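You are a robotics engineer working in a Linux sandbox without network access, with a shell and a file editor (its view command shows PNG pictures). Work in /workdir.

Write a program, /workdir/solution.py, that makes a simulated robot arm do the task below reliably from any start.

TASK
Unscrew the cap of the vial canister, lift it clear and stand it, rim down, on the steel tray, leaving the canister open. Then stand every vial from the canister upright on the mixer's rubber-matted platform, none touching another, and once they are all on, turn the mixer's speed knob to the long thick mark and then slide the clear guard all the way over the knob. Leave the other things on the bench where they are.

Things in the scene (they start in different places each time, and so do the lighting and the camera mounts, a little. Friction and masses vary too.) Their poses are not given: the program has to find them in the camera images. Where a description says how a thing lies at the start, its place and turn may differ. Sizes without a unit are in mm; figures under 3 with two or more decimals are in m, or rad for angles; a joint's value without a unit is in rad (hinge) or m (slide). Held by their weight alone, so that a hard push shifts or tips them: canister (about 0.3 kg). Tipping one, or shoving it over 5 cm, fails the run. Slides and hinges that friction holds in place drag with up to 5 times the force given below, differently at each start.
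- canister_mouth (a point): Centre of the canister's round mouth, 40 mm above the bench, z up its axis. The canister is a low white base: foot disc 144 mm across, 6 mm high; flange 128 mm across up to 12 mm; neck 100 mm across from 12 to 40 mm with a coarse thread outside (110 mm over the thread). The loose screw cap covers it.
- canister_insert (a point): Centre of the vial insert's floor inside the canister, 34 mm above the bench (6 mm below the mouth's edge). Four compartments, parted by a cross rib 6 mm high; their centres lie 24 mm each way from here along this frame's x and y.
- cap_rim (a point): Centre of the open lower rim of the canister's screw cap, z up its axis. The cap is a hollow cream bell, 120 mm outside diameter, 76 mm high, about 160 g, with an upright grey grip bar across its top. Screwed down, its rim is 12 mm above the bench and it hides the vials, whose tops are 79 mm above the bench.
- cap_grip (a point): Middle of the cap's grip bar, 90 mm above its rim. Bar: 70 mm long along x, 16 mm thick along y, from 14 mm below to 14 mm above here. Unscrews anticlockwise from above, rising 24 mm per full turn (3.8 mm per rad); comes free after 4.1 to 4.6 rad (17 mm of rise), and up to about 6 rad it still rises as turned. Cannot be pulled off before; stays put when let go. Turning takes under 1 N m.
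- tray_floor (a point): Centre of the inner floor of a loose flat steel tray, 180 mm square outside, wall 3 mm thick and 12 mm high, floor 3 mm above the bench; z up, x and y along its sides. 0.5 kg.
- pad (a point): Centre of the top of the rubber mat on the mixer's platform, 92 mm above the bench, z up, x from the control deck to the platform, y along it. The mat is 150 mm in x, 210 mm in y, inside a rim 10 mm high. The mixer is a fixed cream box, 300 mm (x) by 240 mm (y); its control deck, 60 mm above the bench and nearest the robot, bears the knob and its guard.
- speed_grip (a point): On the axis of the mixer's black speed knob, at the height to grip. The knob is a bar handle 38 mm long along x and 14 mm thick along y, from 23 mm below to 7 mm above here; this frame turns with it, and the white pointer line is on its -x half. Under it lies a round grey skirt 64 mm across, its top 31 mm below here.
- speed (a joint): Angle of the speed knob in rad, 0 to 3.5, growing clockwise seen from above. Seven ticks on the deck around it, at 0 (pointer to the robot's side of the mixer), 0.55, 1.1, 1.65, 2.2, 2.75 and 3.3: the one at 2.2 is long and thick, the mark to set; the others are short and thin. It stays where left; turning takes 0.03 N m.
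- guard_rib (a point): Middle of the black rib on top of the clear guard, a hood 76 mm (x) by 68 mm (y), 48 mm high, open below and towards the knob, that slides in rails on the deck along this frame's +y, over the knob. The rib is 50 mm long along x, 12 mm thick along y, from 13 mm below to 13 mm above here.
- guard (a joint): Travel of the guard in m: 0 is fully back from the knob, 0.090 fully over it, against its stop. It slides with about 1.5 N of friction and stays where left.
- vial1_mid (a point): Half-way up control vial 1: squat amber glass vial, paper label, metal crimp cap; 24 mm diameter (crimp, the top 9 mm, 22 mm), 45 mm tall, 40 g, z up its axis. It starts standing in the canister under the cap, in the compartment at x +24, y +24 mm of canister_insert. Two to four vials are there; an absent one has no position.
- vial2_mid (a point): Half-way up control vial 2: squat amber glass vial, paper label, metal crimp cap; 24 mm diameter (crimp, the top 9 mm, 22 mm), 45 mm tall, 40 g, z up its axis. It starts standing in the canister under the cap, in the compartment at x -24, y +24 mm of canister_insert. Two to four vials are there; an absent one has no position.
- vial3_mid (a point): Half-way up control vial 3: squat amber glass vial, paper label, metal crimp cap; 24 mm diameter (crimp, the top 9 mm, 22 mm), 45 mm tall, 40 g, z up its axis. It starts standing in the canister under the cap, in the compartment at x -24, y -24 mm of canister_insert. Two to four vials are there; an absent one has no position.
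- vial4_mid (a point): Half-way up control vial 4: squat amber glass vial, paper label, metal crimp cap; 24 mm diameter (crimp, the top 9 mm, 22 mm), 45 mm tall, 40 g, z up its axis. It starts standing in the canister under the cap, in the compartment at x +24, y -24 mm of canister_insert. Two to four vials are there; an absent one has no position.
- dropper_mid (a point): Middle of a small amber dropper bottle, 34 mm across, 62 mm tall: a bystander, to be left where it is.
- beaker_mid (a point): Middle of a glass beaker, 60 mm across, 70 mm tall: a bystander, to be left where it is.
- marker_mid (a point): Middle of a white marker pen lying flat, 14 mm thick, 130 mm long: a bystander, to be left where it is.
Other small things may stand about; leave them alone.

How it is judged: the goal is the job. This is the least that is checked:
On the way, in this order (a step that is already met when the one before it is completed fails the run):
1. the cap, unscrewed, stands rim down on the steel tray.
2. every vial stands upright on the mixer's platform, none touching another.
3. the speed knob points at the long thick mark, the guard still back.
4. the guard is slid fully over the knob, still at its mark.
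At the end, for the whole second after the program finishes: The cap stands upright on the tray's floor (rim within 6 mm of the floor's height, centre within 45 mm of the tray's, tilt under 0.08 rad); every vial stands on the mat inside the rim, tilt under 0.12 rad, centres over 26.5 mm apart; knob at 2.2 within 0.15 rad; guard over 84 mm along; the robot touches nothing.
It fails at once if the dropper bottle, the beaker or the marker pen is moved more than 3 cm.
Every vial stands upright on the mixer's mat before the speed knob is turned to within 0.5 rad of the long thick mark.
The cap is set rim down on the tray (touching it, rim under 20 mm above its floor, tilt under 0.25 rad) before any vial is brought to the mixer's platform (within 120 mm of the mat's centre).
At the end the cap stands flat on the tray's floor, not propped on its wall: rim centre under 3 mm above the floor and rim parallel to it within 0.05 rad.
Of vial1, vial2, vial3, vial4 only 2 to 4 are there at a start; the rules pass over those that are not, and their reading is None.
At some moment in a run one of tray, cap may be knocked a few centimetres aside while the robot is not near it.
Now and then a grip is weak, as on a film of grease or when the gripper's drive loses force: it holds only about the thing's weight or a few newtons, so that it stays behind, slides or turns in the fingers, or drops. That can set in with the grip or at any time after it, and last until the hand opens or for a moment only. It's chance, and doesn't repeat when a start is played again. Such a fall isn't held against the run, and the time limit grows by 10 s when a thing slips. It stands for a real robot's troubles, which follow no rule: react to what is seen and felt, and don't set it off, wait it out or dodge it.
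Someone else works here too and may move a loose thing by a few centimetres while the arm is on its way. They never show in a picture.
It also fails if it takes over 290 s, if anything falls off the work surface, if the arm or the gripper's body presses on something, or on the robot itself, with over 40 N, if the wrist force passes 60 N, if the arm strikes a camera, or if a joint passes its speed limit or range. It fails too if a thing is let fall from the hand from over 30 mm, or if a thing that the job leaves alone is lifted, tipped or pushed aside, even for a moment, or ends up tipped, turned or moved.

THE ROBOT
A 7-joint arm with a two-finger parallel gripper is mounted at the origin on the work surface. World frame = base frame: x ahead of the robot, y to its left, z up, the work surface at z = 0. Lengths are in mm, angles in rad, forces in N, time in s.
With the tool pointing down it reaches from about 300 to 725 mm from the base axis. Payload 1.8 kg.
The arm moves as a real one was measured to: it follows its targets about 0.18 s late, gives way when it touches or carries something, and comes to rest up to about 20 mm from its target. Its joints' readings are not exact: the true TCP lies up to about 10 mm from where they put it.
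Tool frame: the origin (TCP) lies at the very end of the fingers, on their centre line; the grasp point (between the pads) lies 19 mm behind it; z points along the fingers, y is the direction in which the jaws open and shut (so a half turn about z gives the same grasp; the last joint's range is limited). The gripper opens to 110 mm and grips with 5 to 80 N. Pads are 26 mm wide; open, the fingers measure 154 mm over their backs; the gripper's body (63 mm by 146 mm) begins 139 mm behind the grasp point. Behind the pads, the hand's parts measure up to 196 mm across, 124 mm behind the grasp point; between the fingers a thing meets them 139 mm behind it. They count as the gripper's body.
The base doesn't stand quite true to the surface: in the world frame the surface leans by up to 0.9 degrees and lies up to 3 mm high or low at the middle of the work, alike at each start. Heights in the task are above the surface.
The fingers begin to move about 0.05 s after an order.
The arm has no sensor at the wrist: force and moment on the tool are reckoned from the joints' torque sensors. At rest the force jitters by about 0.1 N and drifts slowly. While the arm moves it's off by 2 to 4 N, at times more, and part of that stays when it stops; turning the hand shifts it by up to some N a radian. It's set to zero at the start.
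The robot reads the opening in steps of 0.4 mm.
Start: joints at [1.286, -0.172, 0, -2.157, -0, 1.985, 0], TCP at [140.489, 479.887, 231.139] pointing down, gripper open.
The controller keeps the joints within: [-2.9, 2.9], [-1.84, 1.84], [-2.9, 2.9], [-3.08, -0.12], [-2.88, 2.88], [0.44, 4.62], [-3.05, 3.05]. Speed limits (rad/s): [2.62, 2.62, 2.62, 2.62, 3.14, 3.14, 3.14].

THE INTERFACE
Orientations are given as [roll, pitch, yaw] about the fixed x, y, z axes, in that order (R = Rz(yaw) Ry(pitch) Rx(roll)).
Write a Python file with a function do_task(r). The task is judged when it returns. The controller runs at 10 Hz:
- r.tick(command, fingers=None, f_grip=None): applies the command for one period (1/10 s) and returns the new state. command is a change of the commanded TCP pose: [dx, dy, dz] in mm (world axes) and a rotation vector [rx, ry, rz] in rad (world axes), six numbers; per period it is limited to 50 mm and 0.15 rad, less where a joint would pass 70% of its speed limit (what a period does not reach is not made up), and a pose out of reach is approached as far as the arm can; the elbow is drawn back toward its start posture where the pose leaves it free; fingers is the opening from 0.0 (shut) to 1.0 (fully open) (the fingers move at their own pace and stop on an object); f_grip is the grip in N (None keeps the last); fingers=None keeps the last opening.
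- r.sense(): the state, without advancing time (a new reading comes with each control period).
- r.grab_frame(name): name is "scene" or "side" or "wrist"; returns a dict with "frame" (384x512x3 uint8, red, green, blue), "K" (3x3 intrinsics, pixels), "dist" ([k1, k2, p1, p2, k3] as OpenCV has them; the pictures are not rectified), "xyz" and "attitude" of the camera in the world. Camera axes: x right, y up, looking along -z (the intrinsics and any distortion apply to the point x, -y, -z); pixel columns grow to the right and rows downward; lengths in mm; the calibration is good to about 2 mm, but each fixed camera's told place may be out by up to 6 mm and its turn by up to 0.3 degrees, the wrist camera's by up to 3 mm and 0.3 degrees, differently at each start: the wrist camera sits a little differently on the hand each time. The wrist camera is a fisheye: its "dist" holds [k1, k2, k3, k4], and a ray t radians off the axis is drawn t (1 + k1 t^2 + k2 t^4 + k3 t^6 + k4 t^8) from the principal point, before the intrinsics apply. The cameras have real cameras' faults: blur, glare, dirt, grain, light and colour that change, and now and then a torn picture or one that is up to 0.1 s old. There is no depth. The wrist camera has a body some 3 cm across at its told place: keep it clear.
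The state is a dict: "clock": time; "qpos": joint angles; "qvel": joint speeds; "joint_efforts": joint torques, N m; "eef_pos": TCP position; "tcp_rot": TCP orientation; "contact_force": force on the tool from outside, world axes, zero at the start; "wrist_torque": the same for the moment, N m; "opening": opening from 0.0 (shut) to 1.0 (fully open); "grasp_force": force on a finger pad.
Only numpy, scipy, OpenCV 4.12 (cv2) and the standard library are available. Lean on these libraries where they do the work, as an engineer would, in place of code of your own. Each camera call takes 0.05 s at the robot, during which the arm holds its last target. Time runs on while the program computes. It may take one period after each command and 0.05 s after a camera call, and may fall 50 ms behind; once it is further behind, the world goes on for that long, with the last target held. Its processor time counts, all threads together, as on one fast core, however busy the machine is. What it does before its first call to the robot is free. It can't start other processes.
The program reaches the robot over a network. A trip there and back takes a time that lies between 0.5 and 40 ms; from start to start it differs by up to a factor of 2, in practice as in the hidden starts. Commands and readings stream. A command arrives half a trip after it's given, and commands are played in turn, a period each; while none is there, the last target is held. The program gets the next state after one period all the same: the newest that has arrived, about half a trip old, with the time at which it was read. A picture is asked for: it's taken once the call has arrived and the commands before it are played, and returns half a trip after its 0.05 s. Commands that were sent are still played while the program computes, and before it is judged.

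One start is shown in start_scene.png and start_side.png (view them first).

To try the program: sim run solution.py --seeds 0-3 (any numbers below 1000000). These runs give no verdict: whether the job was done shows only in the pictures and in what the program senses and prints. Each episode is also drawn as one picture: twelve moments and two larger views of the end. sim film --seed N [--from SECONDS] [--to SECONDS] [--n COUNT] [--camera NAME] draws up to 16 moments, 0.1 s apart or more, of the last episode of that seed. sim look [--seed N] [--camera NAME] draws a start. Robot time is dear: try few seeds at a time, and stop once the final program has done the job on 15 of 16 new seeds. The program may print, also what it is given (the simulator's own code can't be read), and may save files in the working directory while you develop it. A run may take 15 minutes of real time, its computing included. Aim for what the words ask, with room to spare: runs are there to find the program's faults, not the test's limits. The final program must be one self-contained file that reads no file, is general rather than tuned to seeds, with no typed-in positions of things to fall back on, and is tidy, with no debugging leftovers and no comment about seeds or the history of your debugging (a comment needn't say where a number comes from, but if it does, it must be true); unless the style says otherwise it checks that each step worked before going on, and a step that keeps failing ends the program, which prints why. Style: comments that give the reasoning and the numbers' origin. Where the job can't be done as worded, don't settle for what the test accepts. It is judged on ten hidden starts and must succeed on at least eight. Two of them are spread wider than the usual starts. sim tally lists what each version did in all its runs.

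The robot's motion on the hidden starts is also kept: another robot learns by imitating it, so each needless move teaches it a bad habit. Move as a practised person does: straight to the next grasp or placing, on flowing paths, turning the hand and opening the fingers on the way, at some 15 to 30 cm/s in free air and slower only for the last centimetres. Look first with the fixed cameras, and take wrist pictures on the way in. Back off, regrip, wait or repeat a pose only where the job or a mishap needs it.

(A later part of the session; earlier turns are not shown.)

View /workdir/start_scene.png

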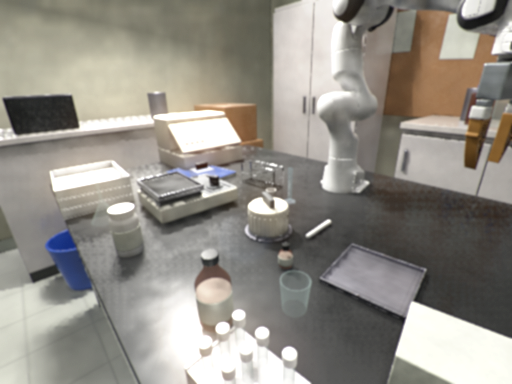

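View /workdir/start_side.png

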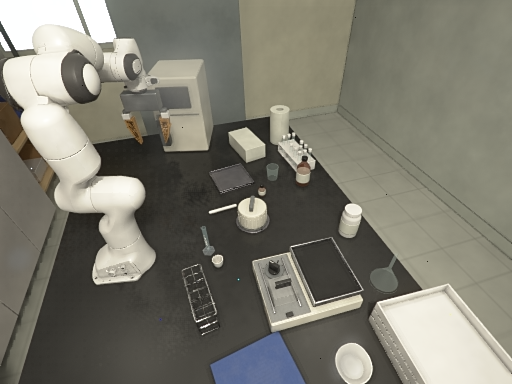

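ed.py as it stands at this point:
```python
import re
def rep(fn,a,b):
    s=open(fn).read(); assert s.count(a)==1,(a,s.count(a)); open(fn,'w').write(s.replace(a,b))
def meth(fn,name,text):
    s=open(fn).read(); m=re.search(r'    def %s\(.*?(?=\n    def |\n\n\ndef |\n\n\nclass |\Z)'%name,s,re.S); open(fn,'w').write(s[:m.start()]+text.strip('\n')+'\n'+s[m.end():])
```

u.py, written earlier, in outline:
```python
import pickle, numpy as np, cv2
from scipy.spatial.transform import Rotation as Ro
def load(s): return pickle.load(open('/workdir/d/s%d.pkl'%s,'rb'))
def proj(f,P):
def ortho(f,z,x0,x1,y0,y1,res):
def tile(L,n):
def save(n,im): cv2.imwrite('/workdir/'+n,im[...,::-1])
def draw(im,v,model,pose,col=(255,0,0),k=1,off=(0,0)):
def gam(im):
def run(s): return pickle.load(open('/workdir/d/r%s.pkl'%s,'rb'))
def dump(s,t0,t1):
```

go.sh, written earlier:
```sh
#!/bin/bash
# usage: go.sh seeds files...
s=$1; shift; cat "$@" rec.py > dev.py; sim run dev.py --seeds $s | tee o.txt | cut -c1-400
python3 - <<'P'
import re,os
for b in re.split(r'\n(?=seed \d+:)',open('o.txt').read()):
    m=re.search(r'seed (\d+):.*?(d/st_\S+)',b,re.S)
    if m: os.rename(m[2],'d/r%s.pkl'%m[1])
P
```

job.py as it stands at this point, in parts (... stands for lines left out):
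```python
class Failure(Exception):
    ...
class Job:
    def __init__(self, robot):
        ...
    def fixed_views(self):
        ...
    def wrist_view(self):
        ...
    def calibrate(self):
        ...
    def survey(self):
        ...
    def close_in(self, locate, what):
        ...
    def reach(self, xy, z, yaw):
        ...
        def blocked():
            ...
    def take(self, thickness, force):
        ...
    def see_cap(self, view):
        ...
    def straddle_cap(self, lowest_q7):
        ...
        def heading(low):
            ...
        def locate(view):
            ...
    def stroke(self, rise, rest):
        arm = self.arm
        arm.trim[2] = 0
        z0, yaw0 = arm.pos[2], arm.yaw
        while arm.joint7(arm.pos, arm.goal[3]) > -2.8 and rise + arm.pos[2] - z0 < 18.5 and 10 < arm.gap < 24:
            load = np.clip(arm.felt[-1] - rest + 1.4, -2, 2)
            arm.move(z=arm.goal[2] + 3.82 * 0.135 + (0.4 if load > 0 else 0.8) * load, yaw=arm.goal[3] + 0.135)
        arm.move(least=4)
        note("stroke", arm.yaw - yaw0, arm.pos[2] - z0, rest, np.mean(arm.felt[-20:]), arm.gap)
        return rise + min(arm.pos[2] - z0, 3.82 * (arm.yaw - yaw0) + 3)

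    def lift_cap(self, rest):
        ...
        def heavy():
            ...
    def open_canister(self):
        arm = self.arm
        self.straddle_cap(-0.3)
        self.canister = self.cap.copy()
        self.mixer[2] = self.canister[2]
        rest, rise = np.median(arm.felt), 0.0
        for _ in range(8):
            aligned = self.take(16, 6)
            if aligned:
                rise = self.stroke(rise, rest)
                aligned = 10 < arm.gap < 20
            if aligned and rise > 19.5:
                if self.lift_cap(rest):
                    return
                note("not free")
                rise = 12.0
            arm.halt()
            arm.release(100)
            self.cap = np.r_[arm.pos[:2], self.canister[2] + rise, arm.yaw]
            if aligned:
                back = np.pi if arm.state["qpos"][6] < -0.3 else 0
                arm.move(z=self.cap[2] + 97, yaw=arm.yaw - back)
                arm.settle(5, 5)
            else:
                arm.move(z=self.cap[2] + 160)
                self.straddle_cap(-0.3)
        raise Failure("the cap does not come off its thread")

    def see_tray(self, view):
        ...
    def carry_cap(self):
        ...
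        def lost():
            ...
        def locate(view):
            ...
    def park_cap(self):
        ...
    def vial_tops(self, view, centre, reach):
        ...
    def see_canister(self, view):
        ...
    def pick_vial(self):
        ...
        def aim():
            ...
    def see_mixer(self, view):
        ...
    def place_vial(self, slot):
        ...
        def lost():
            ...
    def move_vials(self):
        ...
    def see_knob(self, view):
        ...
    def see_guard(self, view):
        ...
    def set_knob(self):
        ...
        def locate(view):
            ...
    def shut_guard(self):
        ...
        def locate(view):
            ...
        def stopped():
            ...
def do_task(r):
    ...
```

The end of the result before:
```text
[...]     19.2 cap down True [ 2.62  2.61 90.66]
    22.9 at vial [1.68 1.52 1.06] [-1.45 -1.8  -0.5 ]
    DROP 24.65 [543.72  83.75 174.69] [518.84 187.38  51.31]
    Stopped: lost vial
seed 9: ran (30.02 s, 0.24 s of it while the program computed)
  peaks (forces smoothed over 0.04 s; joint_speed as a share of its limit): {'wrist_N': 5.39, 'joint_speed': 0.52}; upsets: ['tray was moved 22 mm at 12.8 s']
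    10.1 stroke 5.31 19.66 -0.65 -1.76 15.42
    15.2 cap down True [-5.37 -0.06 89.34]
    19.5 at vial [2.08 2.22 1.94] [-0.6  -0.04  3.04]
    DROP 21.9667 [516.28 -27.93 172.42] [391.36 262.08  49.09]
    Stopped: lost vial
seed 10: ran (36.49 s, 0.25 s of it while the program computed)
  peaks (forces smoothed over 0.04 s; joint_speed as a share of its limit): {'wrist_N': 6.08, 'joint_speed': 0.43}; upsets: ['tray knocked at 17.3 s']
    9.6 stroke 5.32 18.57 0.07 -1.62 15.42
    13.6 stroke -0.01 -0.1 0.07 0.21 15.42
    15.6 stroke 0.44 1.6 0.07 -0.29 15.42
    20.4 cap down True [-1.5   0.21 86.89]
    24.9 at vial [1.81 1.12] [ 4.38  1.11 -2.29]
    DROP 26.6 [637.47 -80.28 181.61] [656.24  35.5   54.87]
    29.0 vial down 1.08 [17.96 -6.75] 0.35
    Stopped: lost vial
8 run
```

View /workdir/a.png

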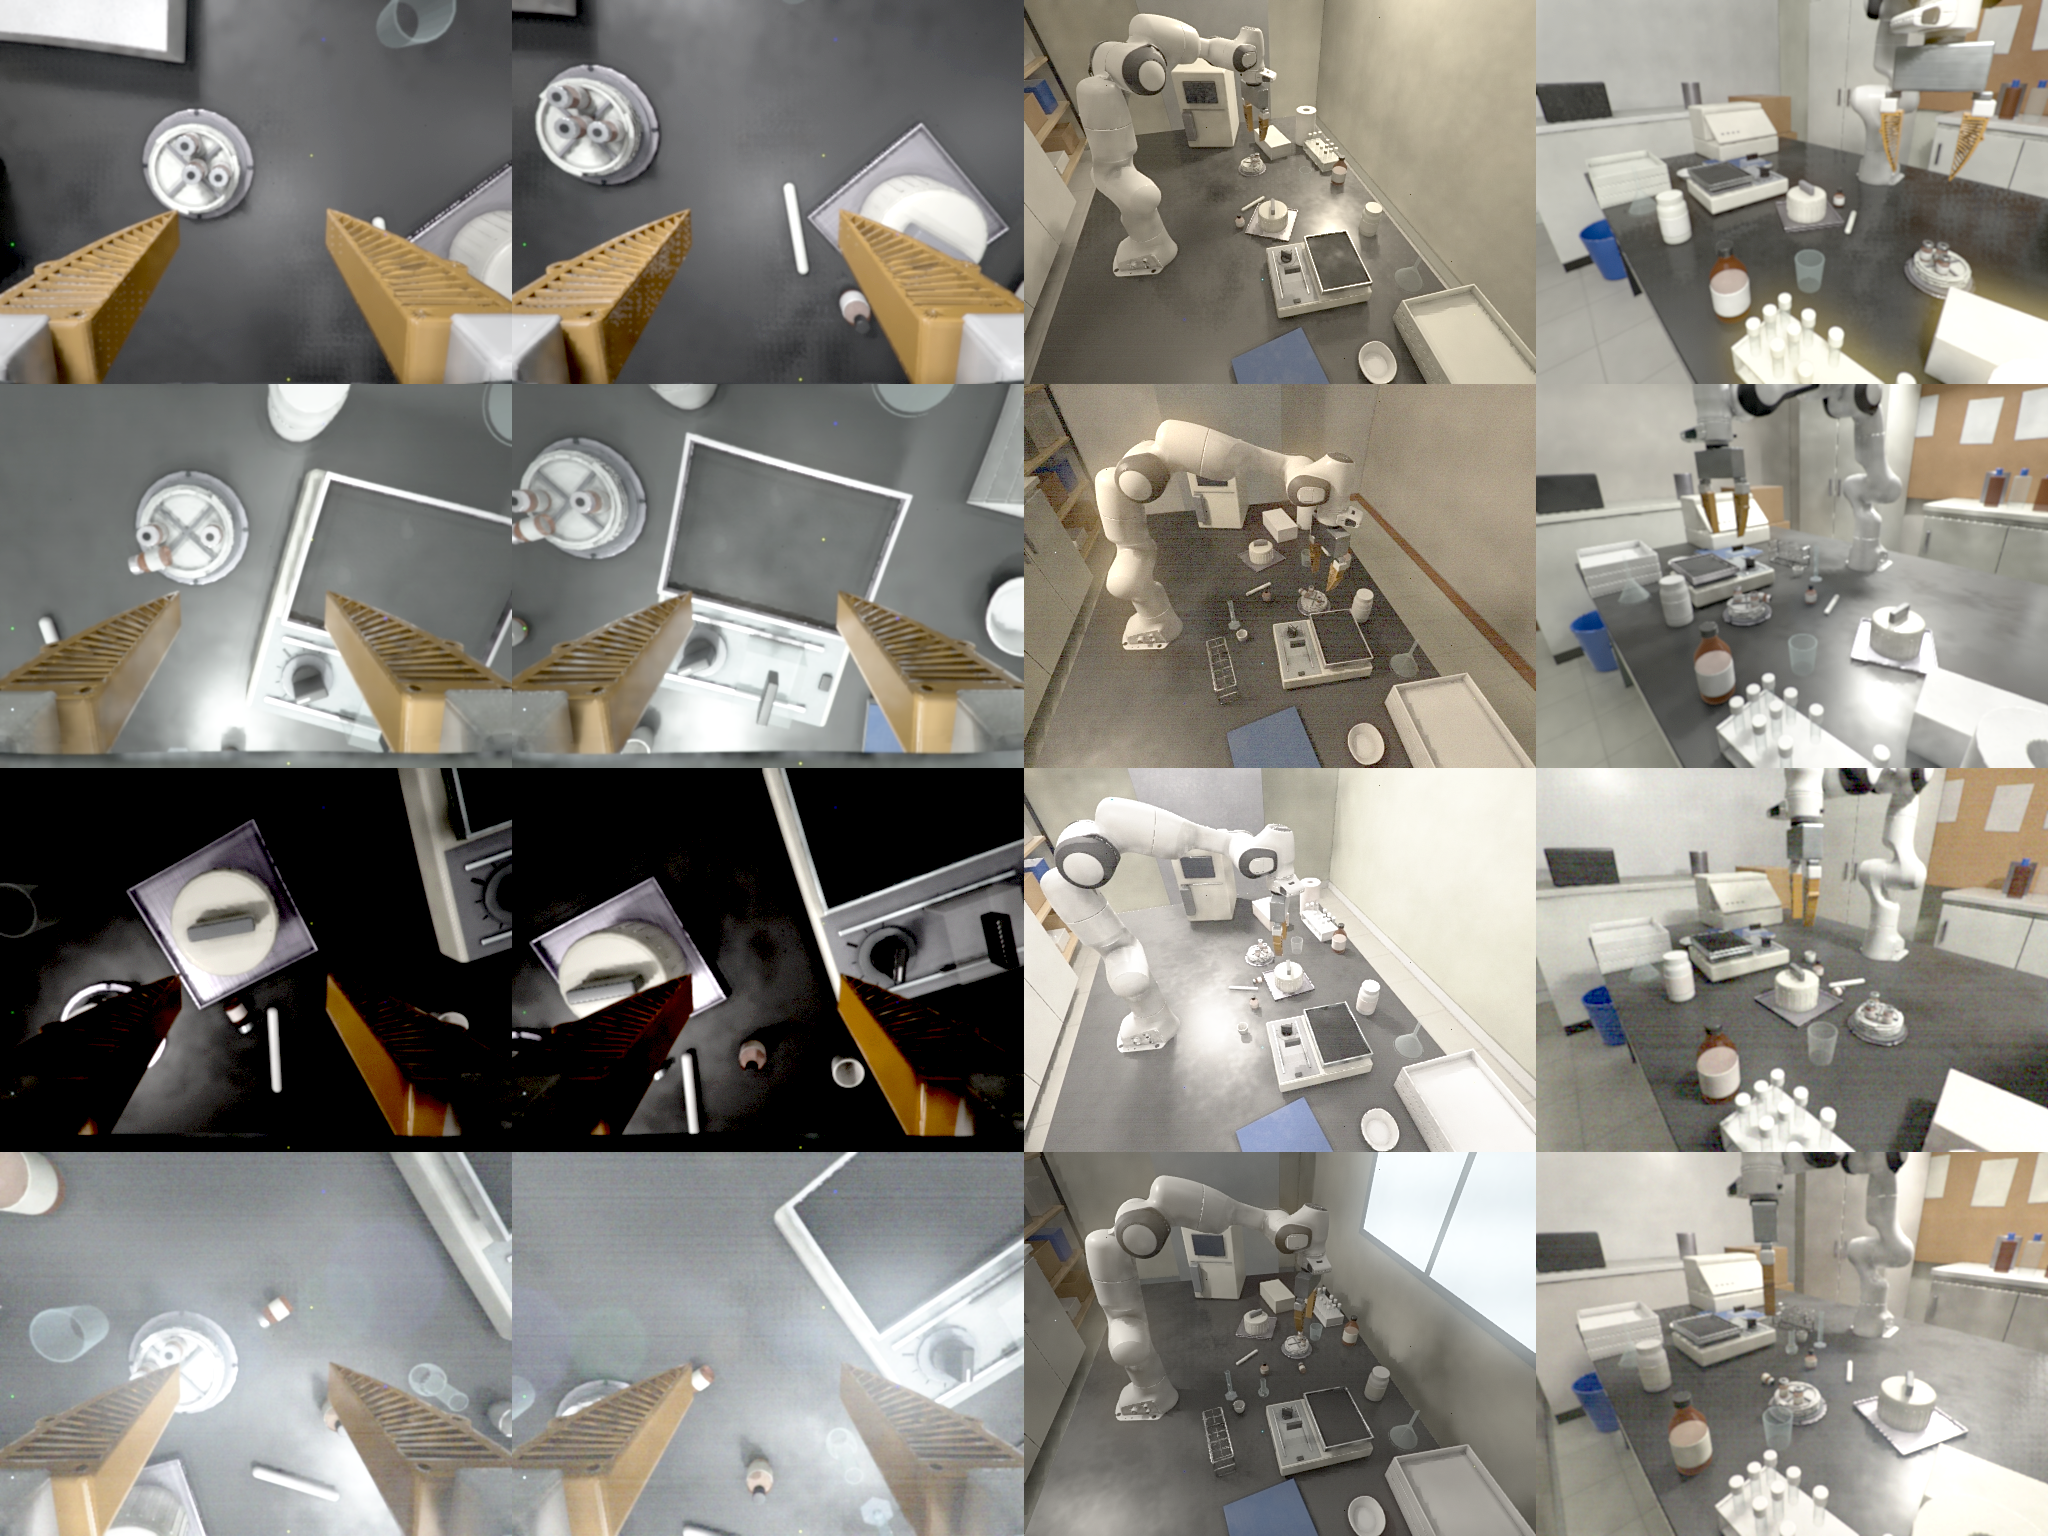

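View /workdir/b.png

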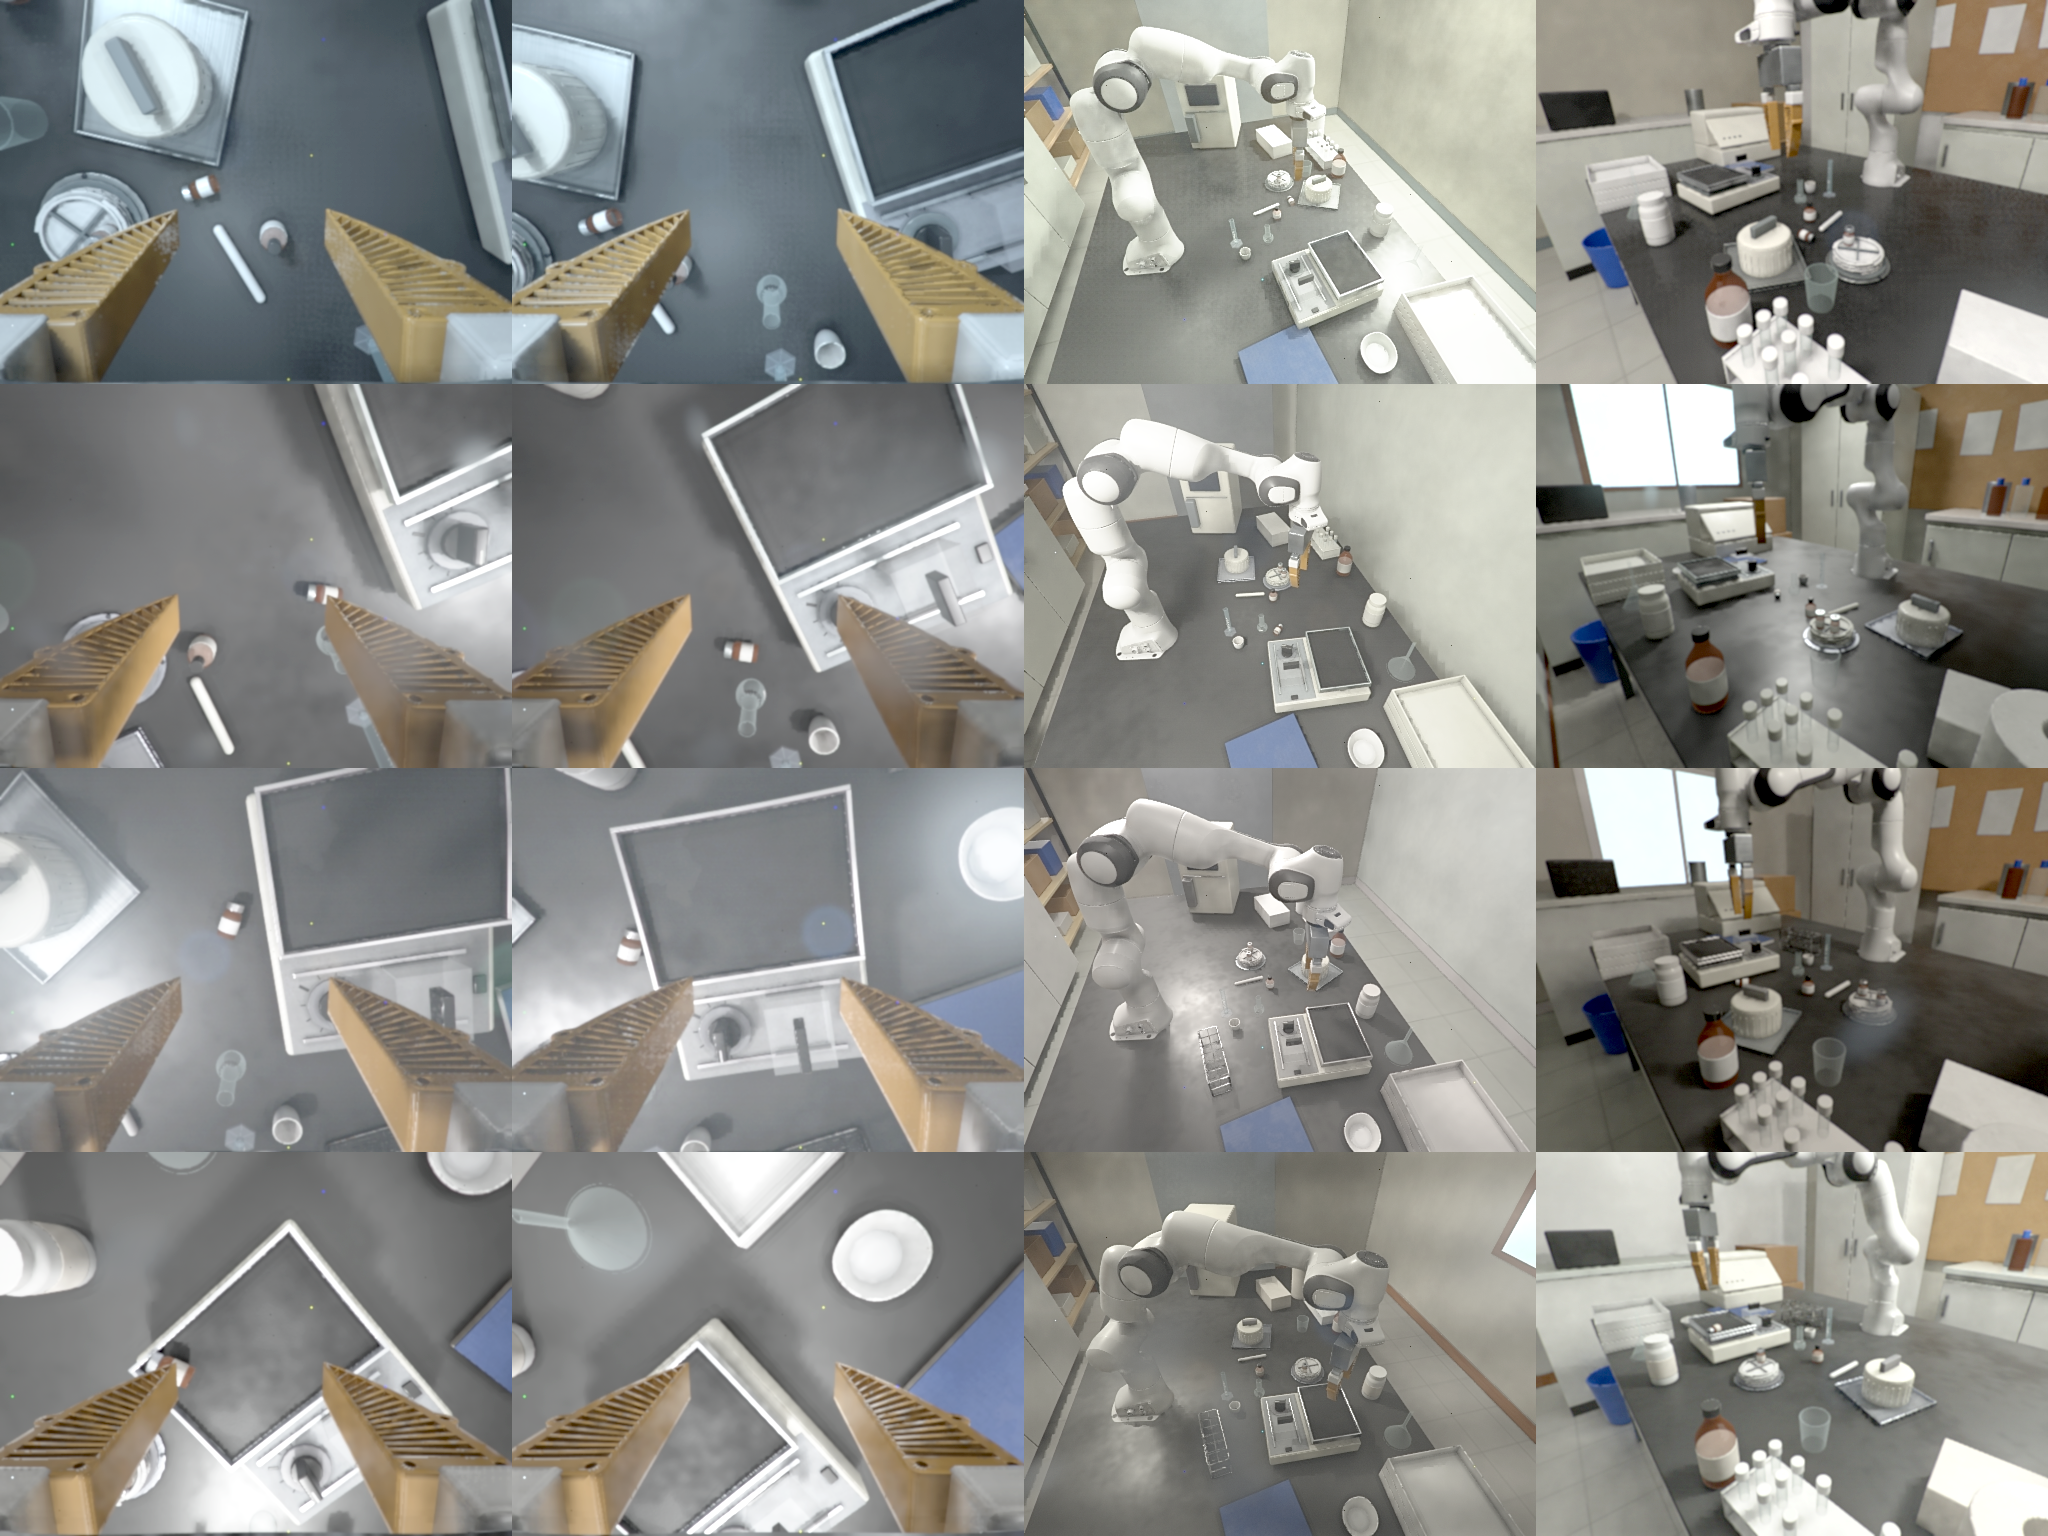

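```bash
cd /workdir; mkdir -p d/drop; for s in 3 4 5 6 7 8 9 10; do cp d/r$s.pkl d/rd$s.pkl; done
python3 - <<'E'
from ed import *
J='job.py'
rep(J,'z0 < 18.5 and','z0 < max(17.8, rise + 1) and')
rep(J,'rise > 19.5','rise > 18.5')
rep(J,'rest + 1.4,','rest + 1.6,')
rep(J,"        z0, yaw0 = arm.pos[2], arm.yaw\n","        z0, yaw0 = arm.pos[2], arm.yaw\n        arm.goal = arm.goal + [0, 0, 2, 0, 0]\n")
from u import *
L=[]
for s,i,x,y in((3,-11,198,165),(4,-11,165,165),(5,-11,238,245),(6,-11,274,158),(7,-11,200,188),(8,-8,228,267),(9,-11,232,150),(10,-11,170,215)):
    L.append(cv2.resize(gam(run('d%d'%s)[1][i]['frame'])[y-40:y+40,x-40:x+40],None,fx=5,fy=5,interpolation=2))
save('a.png',tile(L,4))
E
./go.sh 11-26 v.py models.py arm.py job.py | grep -v -e drawn -e d/st -e printed -e travel | cut -c1-220 | sed 's/peaks (.*limit)//'
```

View /workdir/a.png

```text
seed 11: ran (45.93 s, 0.37 s of it while the program computed)
  : {'wrist_N': 13.7, 'joint_speed': 0.44}; upsets: ['cap knocked at 35.8 s']
    10.4 stroke 5.59 8.36 0.83 -0.95 15.42
    16.7 stroke 3.0 5.88 0.83 -0.39 16.82
    22.7 stroke 2.47 4.18 0.83 -0.41 16.12
    31.1 stroke 0.75 3.15 0.83 1.01 15.42
    34.5 cap down True [ 0.88  1.71 96.67]
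    38.0 at vial [1.91 1.96 0.73 0.45] [ 2.29 -1.    0.  ]
    Stopped: pick
seed 12: ran (49.23 s, 0.28 s of it while the program computed)
  : {'wrist_N': 9.43, 'joint_speed': 0.54}; upsets: ['tray knocked at 16.2 s']
    10.1 stroke 5.31 18.99 0.0 -1.56 15.42
    14.8 cap down True [ 1.36  1.03 90.87]
    19.0 at vial [1.78 1.86 1.76 1.69] [1.32 0.97 3.37]
    24.4 vial down 14.03 [14.3 -4.7] 21.37
    29.9 at vial [2.99 3.72 2.52] [ 1.72  1.94 -0.96]
    35.1 vial down 13.08 [-37.19  -8.26] 21.37
    40.4 at vial [5.47 3.73] [ 1.99  2.85 -0.52]
    Stopped: lost vial
seed 13: ran (50.3 s, 0.29 s of it while the program computed)
  : {'wrist_N': 11.48, 'joint_speed': 0.47}; upsets: ['tray was moved 32 mm at 15.6 s']
    8.9 stroke 5.06 15.25 0.74 -0.47 15.42
    14.0 stroke 1.37 4.01 0.74 0.09 15.77
    18.0 cap down True [-0.96  0.69 90.33]
    22.1 at vial [1.71 1.5 ] [-2.62  0.95 -0.41]
    26.9 vial down 14.77 [13.37 -2.59] 20.32
    32.2 at vial [3.4] [-0.07  0.41 -0.1 ]
    37.2 vial down 10.56 [-36.35  -7.19] 20.67
    38.6   angle 3.34 [-151.24   54.03]
    39.0   angle 0.76 [-153.51   56.69]
    39.4   angle 0.68 [-152.82   56.2 ]
    39.8   angle 0.8 [-154.   56.]
    43.9   angle 3.08 [-155.5    53.94]
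    44.3   angle 2.14 [-154.28   57.78]
    47.4 slid [-51.49 -38.23 -26.57 -17.54 -11.4   -7.59  -4.83  -2.03   1.2    4.04   4.06   4.15] [ -1.73 -12.52   0.99]
    48.8   angle -0.06 [-153.41   56.09]
seed 14: ran (30.48 s, 0.32 s of it while the program computed)
  : {'wrist_N': 7.76, 'joint_speed': 0.43}
    9.3 stroke 4.66 17.71 -0.25 -1.3 15.42
    13.9 stroke 0.7 2.63 -0.25 -0.76 15.42
    18.3 cap down True [ 0.1   0.14 91.25]
    22.0 at vial [1.49 1.4  1.39 1.28] [-1.37 -0.91 -0.54]
    Stopped: lost vial
seed 15: ran (52.53 s, 0.28 s of it while the program computed)
  : {'wrist_N': 9.4, 'joint_speed': 0.44}; upsets: ['cap knocked at 36.4 s']
    8.0 stroke 3.03 6.06 0.97 -0.68 15.42
    14.3 stroke 3.0 11.06 0.97 -0.51 15.42
    18.9 stroke 0.71 3.24 0.97 0.23 15.42
    23.0 cap down True [ 0.5  -0.09 87.03]
    27.0 at vial [2.48 2.37] [1.65 0.27 3.3 ]
    31.3 vial down 14.1 [16.62 -3.27] 21.37
    35.5 at vial [3.85] [ 0.43 -0.18  3.97]
    39.7 vial down 14.22 [-35.37  -7.98] 21.37
    40.8   angle 0.14 [-153.46   57.23]
    41.1   angle 0.24 [-153.37   55.43]
    41.5   angle 0.2 [-152.8    56.06]
    46.2   angle 3.48 [-156.52   58.27]
    46.6   angle 2.08 [-154.12   58.4 ]
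    49.6 slid [-46.81 -33.78 -22.24 -13.11  -6.7   -2.58   0.43   3.34   5.43   5.54   5.63] [ -5.03 -10.02   1.81]
    51.1   angle 3.32 [-154.   56.]
seed 16: ran (70.21 s, 0.33 s of it while the program computed)
  : {'wrist_N': 9.09, 'joint_speed': 0.44}; upsets: ['tray was moved 20 mm at 16.5 s']
    8.7 stroke 4.51 11.88 0.25 -0.86 15.07
    14.5 stroke 2.33 8.09 0.25 -1.02 15.07
    19.2 cap down True [ 3.6   1.11 89.36]
    23.5 at vial [1.62 1.5  1.6  1.5 ] [-1.92  0.33 -0.3 ]
    28.5 vial down 20.99 [19.18 -4.08] 21.02
    33.7 at vial [3.4  2.77 3.02] [0.24 0.77 3.87]
    38.2 vial down 21.05 [-38.87  -7.33] 21.02
    43.5 at vial [4.99 4.46] [0.88 1.16 3.2 ]
    48.5 vial down 19.08 [18.89 59.2 ] 21.02
    53.5 at vial [6.44] [ 1.63  1.37 -0.48]
    58.1 vial down 18.07 [-39.99  55.7 ] 21.02
    59.1   angle 1.04 [-151.54   55.71]
    59.7   angle 1.02 [-154.   56.]
    60.1   angle 0.96 [-152.81   56.15]
    64.2   angle 2.12 [-156.68   58.09]
    64.6   angle 2.22 [-155.49   58.23]
    67.4 slid [-39.97 -27.74 -17.08  -8.73  -2.86   0.97   3.85   4.46   4.54] [-1.41 -4.5   1.26]
    68.8   angle 0.02 [-152.36   57.41]
seed 17: ran (61.19 s, 0.23 s of it while the program computed)
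  : {'wrist_N': 8.67, 'joint_speed': 0.43}; upsets: ['cap knocked at 42.8 s']
    8.7 stroke 4.24 2.65 0.95 -1.88 15.42
    15.0 stroke 3.0 9.38 0.95 -0.81 15.42
    20.3 stroke 1.64 7.51 0.95 0.82 15.42
    21.8 not free
    27.4 stroke 2.05 8.24 0.95 1.01 15.42
    32.0 cap down True [ 1.22  0.54 81.83]
    36.5 at vial [2.43 1.94] [ 2.07  0.25 -0.15]
    40.0 vial down 8.54 [17.53 -8.04] 20.67
    44.4 at vial [3.63] [-0.37 -1.05  1.43]
    48.5 vial down 8.15 [-38.57  -7.45] 20.67
    49.7   angle 1.82 [-153.29   58.37]
    50.1   angle 0.58 [-152.17   56.52]
    50.5   angle 0.6 [-152.74   57.14]
    50.9   angle 0.64 [-153.37   56.57]
    55.0   angle 3.14 [-155.26   54.87]
    55.4   angle 2.2 [-154.48   58.43]
    58.2 slid [-44.53 -31.81 -20.37 -11.15  -4.54  -0.23   2.88   4.24   4.32   4.41] [-2.31 -9.07  0.95]
    59.7   angle 3.14 [-154.54   57.23]
seed 18: ran (50.64 s, 0.32 s of it while the program computed)
  : {'wrist_N': 11.3, 'joint_speed': 0.51}; upsets: ['tray knocked at 8.3 s', 'tray was moved 35 mm at 15.4 s']
    7.2 stroke 2.9 9.14 0.56 -0.63 15.42
    13.5 stroke 3.0 9.59 0.56 -0.97 15.77
    17.8 cap down True [-1.54  1.31 91.73]
    22.5 at vial [1.83 1.35] [ 1.81 -1.03  2.62]
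    27.8 vial down 9.17 [17.67 -3.5 ] 21.37
    32.7 at vial [2.23] [1.42 1.27 3.32]
    37.9 vial down 9.91 [-35.14  -6.91] 21.37
    39.0   angle 0.64 [-152.84   56.67]
    39.4   angle 0.58 [-152.2    56.12]
    39.7   angle 0.62 [-153.44   56.64]
    44.2   angle 2.12 [-156.46   57.06]
    44.6   angle 2.24 [-154.75   58.36]
    47.7 slid [-49.78 -37.5  -26.49 -17.76 -11.6   -7.6   -4.61  -1.67   1.58   3.79   3.9    3.99] [ -2.44 -12.95   0.01]
    49.2   angle -0.02 [-154.07   57.2 ]
seed 19: ran (50.57 s, 0.23 s of it while the program computed)
  : {'wrist_N': 9.98, 'joint_speed': 0.51}; upsets: ['cap knocked at 19.2 s']
    7.3 stroke 3.44 8.9 -0.37 -1.89 15.42
    13.6 stroke 3.0 10.11 -0.37 -2.11 15.42
    18.0 cap down True [ 0.37  3.26 92.43]
    22.2 at vial [1.7  1.65] [ 1.42 -2.23  2.71]
    27.4 vial down 10.66 [16.45 -5.27] 20.67
    32.8 at vial [2.59] [ 2.1  -0.66 -1.28]
    38.2 vial down 13.07 [-37.23  -9.25] 20.67
    39.3   angle 0.5 [-152.24   55.3 ]
    39.7   angle 0.48 [-153.4    55.97]
    40.0   angle 0.48 [-153.4    55.97]
    44.3   angle 3.68 [-156.51   54.36]
    44.7   angle 2.12 [-153.89   57.8 ]
    47.6 slid [-41.55 -29.36 -18.69 -10.25  -4.18  -0.14   2.87   4.45   4.5    4.63] [-3.47 -8.82 -0.77]
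    49.1   angle 0.02 [-152.1    57.69]
seed 20: ran (29.8 s, 0.33 s of it while the program computed)
  : {'wrist_N': 4.96, 'joint_speed': 0.43}; upsets: ['tray was moved 26 mm at 14.3 s']
    6.9 stroke 3.56 12.8 0.92 -0.05 15.42
    12.4 stroke 1.91 6.96 0.92 0.13 15.42
    16.6 cap down True [-1.31  0.4  90.76]
    20.8 at vial [1.77 1.68] [0.27 0.29 3.62]
    Stopped: lost vial
seed 21: ran (48.48 s, 0.28 s of it while the program computed)
  : {'wrist_N': 9.41, 'joint_speed': 0.43}; upsets: ['tray knocked at 43.1 s']
    10.3 stroke 5.73 13.6 0.5 -0.64 15.42
    15.3 stroke 1.24 7.01 0.5 -0.68 15.42
    20.2 cap down True [ 2.1   1.5  88.94]
    24.2 at vial [1.7  1.69] [-3.78  0.45  0.77]
    27.8 vial down 20.44 [20.73 -7.64] 20.32
    31.5 at vial [3.3] [-0.62 -1.59  3.47]
    35.4 vial down 9.75 [-43.8   -6.63] 20.67
    36.5   angle 0.04 [-156.28   53.49]
    36.9   angle 0.26 [-152.74   54.86]
    37.2   angle 0.26 [-153.37   55.43]
    37.6   angle 0.22 [-152.8    56.05]
    42.3   angle 2.58 [-156.49   58.3 ]
    42.7   angle 2.1 [-154.05   57.2 ]
    45.5 slid [-42.58 -29.24 -17.4   -8.05  -1.5    2.63   3.59   3.67   3.77] [-2.84 -7.46 -0.13]
    47.0   angle 3.14 [-154.62   56.58]
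seed 22: ran (68.92 s, 0.36 s of it while the program computed)
  : {'wrist_N': 12.82, 'joint_speed': 0.59}
    7.1 stroke 2.49 8.32 0.41 -0.8 15.42
    13.5 stroke 3.13 11.9 0.41 -0.7 15.42
    17.7 cap down True [ 0.32  0.92 92.47]
    21.8 at vial [1.8  1.81 1.75 1.71] [-2.91 -2.61 -0.59]
    26.5 vial down 10.06 [18.47 -5.29] 21.37
    31.4 at vial [3.68 3.6  3.44] [ 2.99  1.42 -1.04]
    36.3 vial down 10.82 [-35.98  -9.05] 21.37
    41.3 at vial [5.47 5.3 ] [1.28 1.41 3.31]
    46.3 vial down 6.6 [17.65 56.91] 21.37
    51.1 at vial [7.02] [ 2.85  0.19 -1.34]
    56.0 vial down 7.87 [-36.94  54.35] 21.37
    57.4   angle 0.72 [-153.4    55.93]
    57.8   angle 0.74 [-153.4    55.93]
    58.2   angle 0.82 [-154.07   55.4 ]
    62.2   angle 2.62 [-156.15   58.1 ]
    62.6   angle 2.24 [-154.89   58.53]
    65.9 slid [-59.66 -46.97 -34.96 -24.95 -17.62 -12.74  -9.3   -6.25  -3.05   0.39   4.     3.99   4.07] [  2.31 -12.23  -2.05]
    67.4   angle 3.14 [-156.3    56.91]
seed 23: ran (18.18 s, 0.3 s of it while the program computed)
  : {'wrist_N': 1.72, 'joint_speed': 0.42}; upsets: ['tray was moved 27 mm at 2.2 s']
    Stopped: the wrist camera gets no steady sight of the cap
seed 24: ran (8.15 s, 1.13 s of it while the program computed)
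  : {'wrist_N': 1.38, 'joint_speed': 0.36}
    Stopped: the fixed cameras do not show canister, tray and mixer
seed 25: ran (68.24 s, 0.26 s of it while the program computed)
  : {'wrist_N': 9.89, 'joint_speed': 0.6}
    8.1 stroke 3.7 3.61 1.06 -0.72 15.42
    14.4 stroke 3.0 11.16 1.06 -0.07 15.42
    19.5 stroke 1.38 6.1 1.06 0.82 15.42
    23.1 cap down True [-0.72 -0.69 89.77]
    26.5 at vial [1.75 1.66 1.67 1.56] [-2.06 -0.54  0.42]
    30.8 vial down 13.15 [19.54 -5.1 ] 20.32
    35.0 at vial [3.31 3.35 3.31] [-0.37 -0.04 -0.54]
    39.0 vial down 13.57 [-36.23  -7.94] 20.32
    43.4 at vial [4.93 4.92] [-0.58 -0.4   3.61]
    47.4 vial down 12.95 [20.22 57.28] 20.32
    51.5 at vial [6.55] [-0.77 -0.46 -0.76]
    55.3 vial down 13.85 [-36.4   56.19] 20.32
    56.5   angle 0.06 [-152.44   57.5 ]
    56.8   angle 0.12 [-154.   56.]
    57.2   angle 0.14 [-154.   56.]
    61.9   angle 2.06 [-156.76   57.98]
    62.3   angle 2.08 [-154.3    57.77]
    65.3 slid [-45.73 -32.5  -20.88 -11.81  -5.53  -1.61   1.2    3.97   5.23   5.31   5.4 ] [-5.19 -8.09  2.86]
    66.8   angle 0.02 [-153.01   57.38]
seed 26: ran (64.51 s, 0.28 s of it while the program computed)
  : {'wrist_N': 8.82, 'joint_speed': 0.51}; upsets: ['tray knocked at 58.2 s']
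    9.3 stroke 4.52 9.9 -0.44 -2.21 15.42
    15.3 stroke 2.59 9.64 -0.44 -1.75 15.42
    18.8 cap down True [ 1.09  1.71 89.88]
    22.6 at vial [1.75 1.76 1.71 1.77] [-1.85 -1.66  0.42]
    26.7 vial down 9.66 [21.26 -6.79] 20.67
    30.8 at vial [3.46 3.4  3.63] [-0.62 -0.04  3.76]
    35.0 vial down 10.52 [-36.66  -8.85] 20.67
    39.3 at vial [5.37 5.31] [-0.02  0.5   3.28]
    43.5 vial down 6.93 [20.01 55.56] 20.67
    47.4 at vial [7.23] [-0.35 -1.03  3.49]
    52.1 vial down -0.61 [-39.39  56.88] 22.43
    53.2   angle 0.82 [-151.51   57.67]
    53.5   angle 0.96 [-152.87   54.74]
    54.1   angle 0.82 [-152.74   57.13]
    58.3   angle 3.7 [-156.51   54.36]
    58.7   angle 2.14 [-153.29   57.76]
    61.6 slid [-43.62 -31.38 -20.35 -11.49  -5.11  -0.86   2.31   3.95   4.03   4.12] [-1.   -6.83 -0.21]
    63.0   angle 3.16 [-153.29   57.76]
16 run
```

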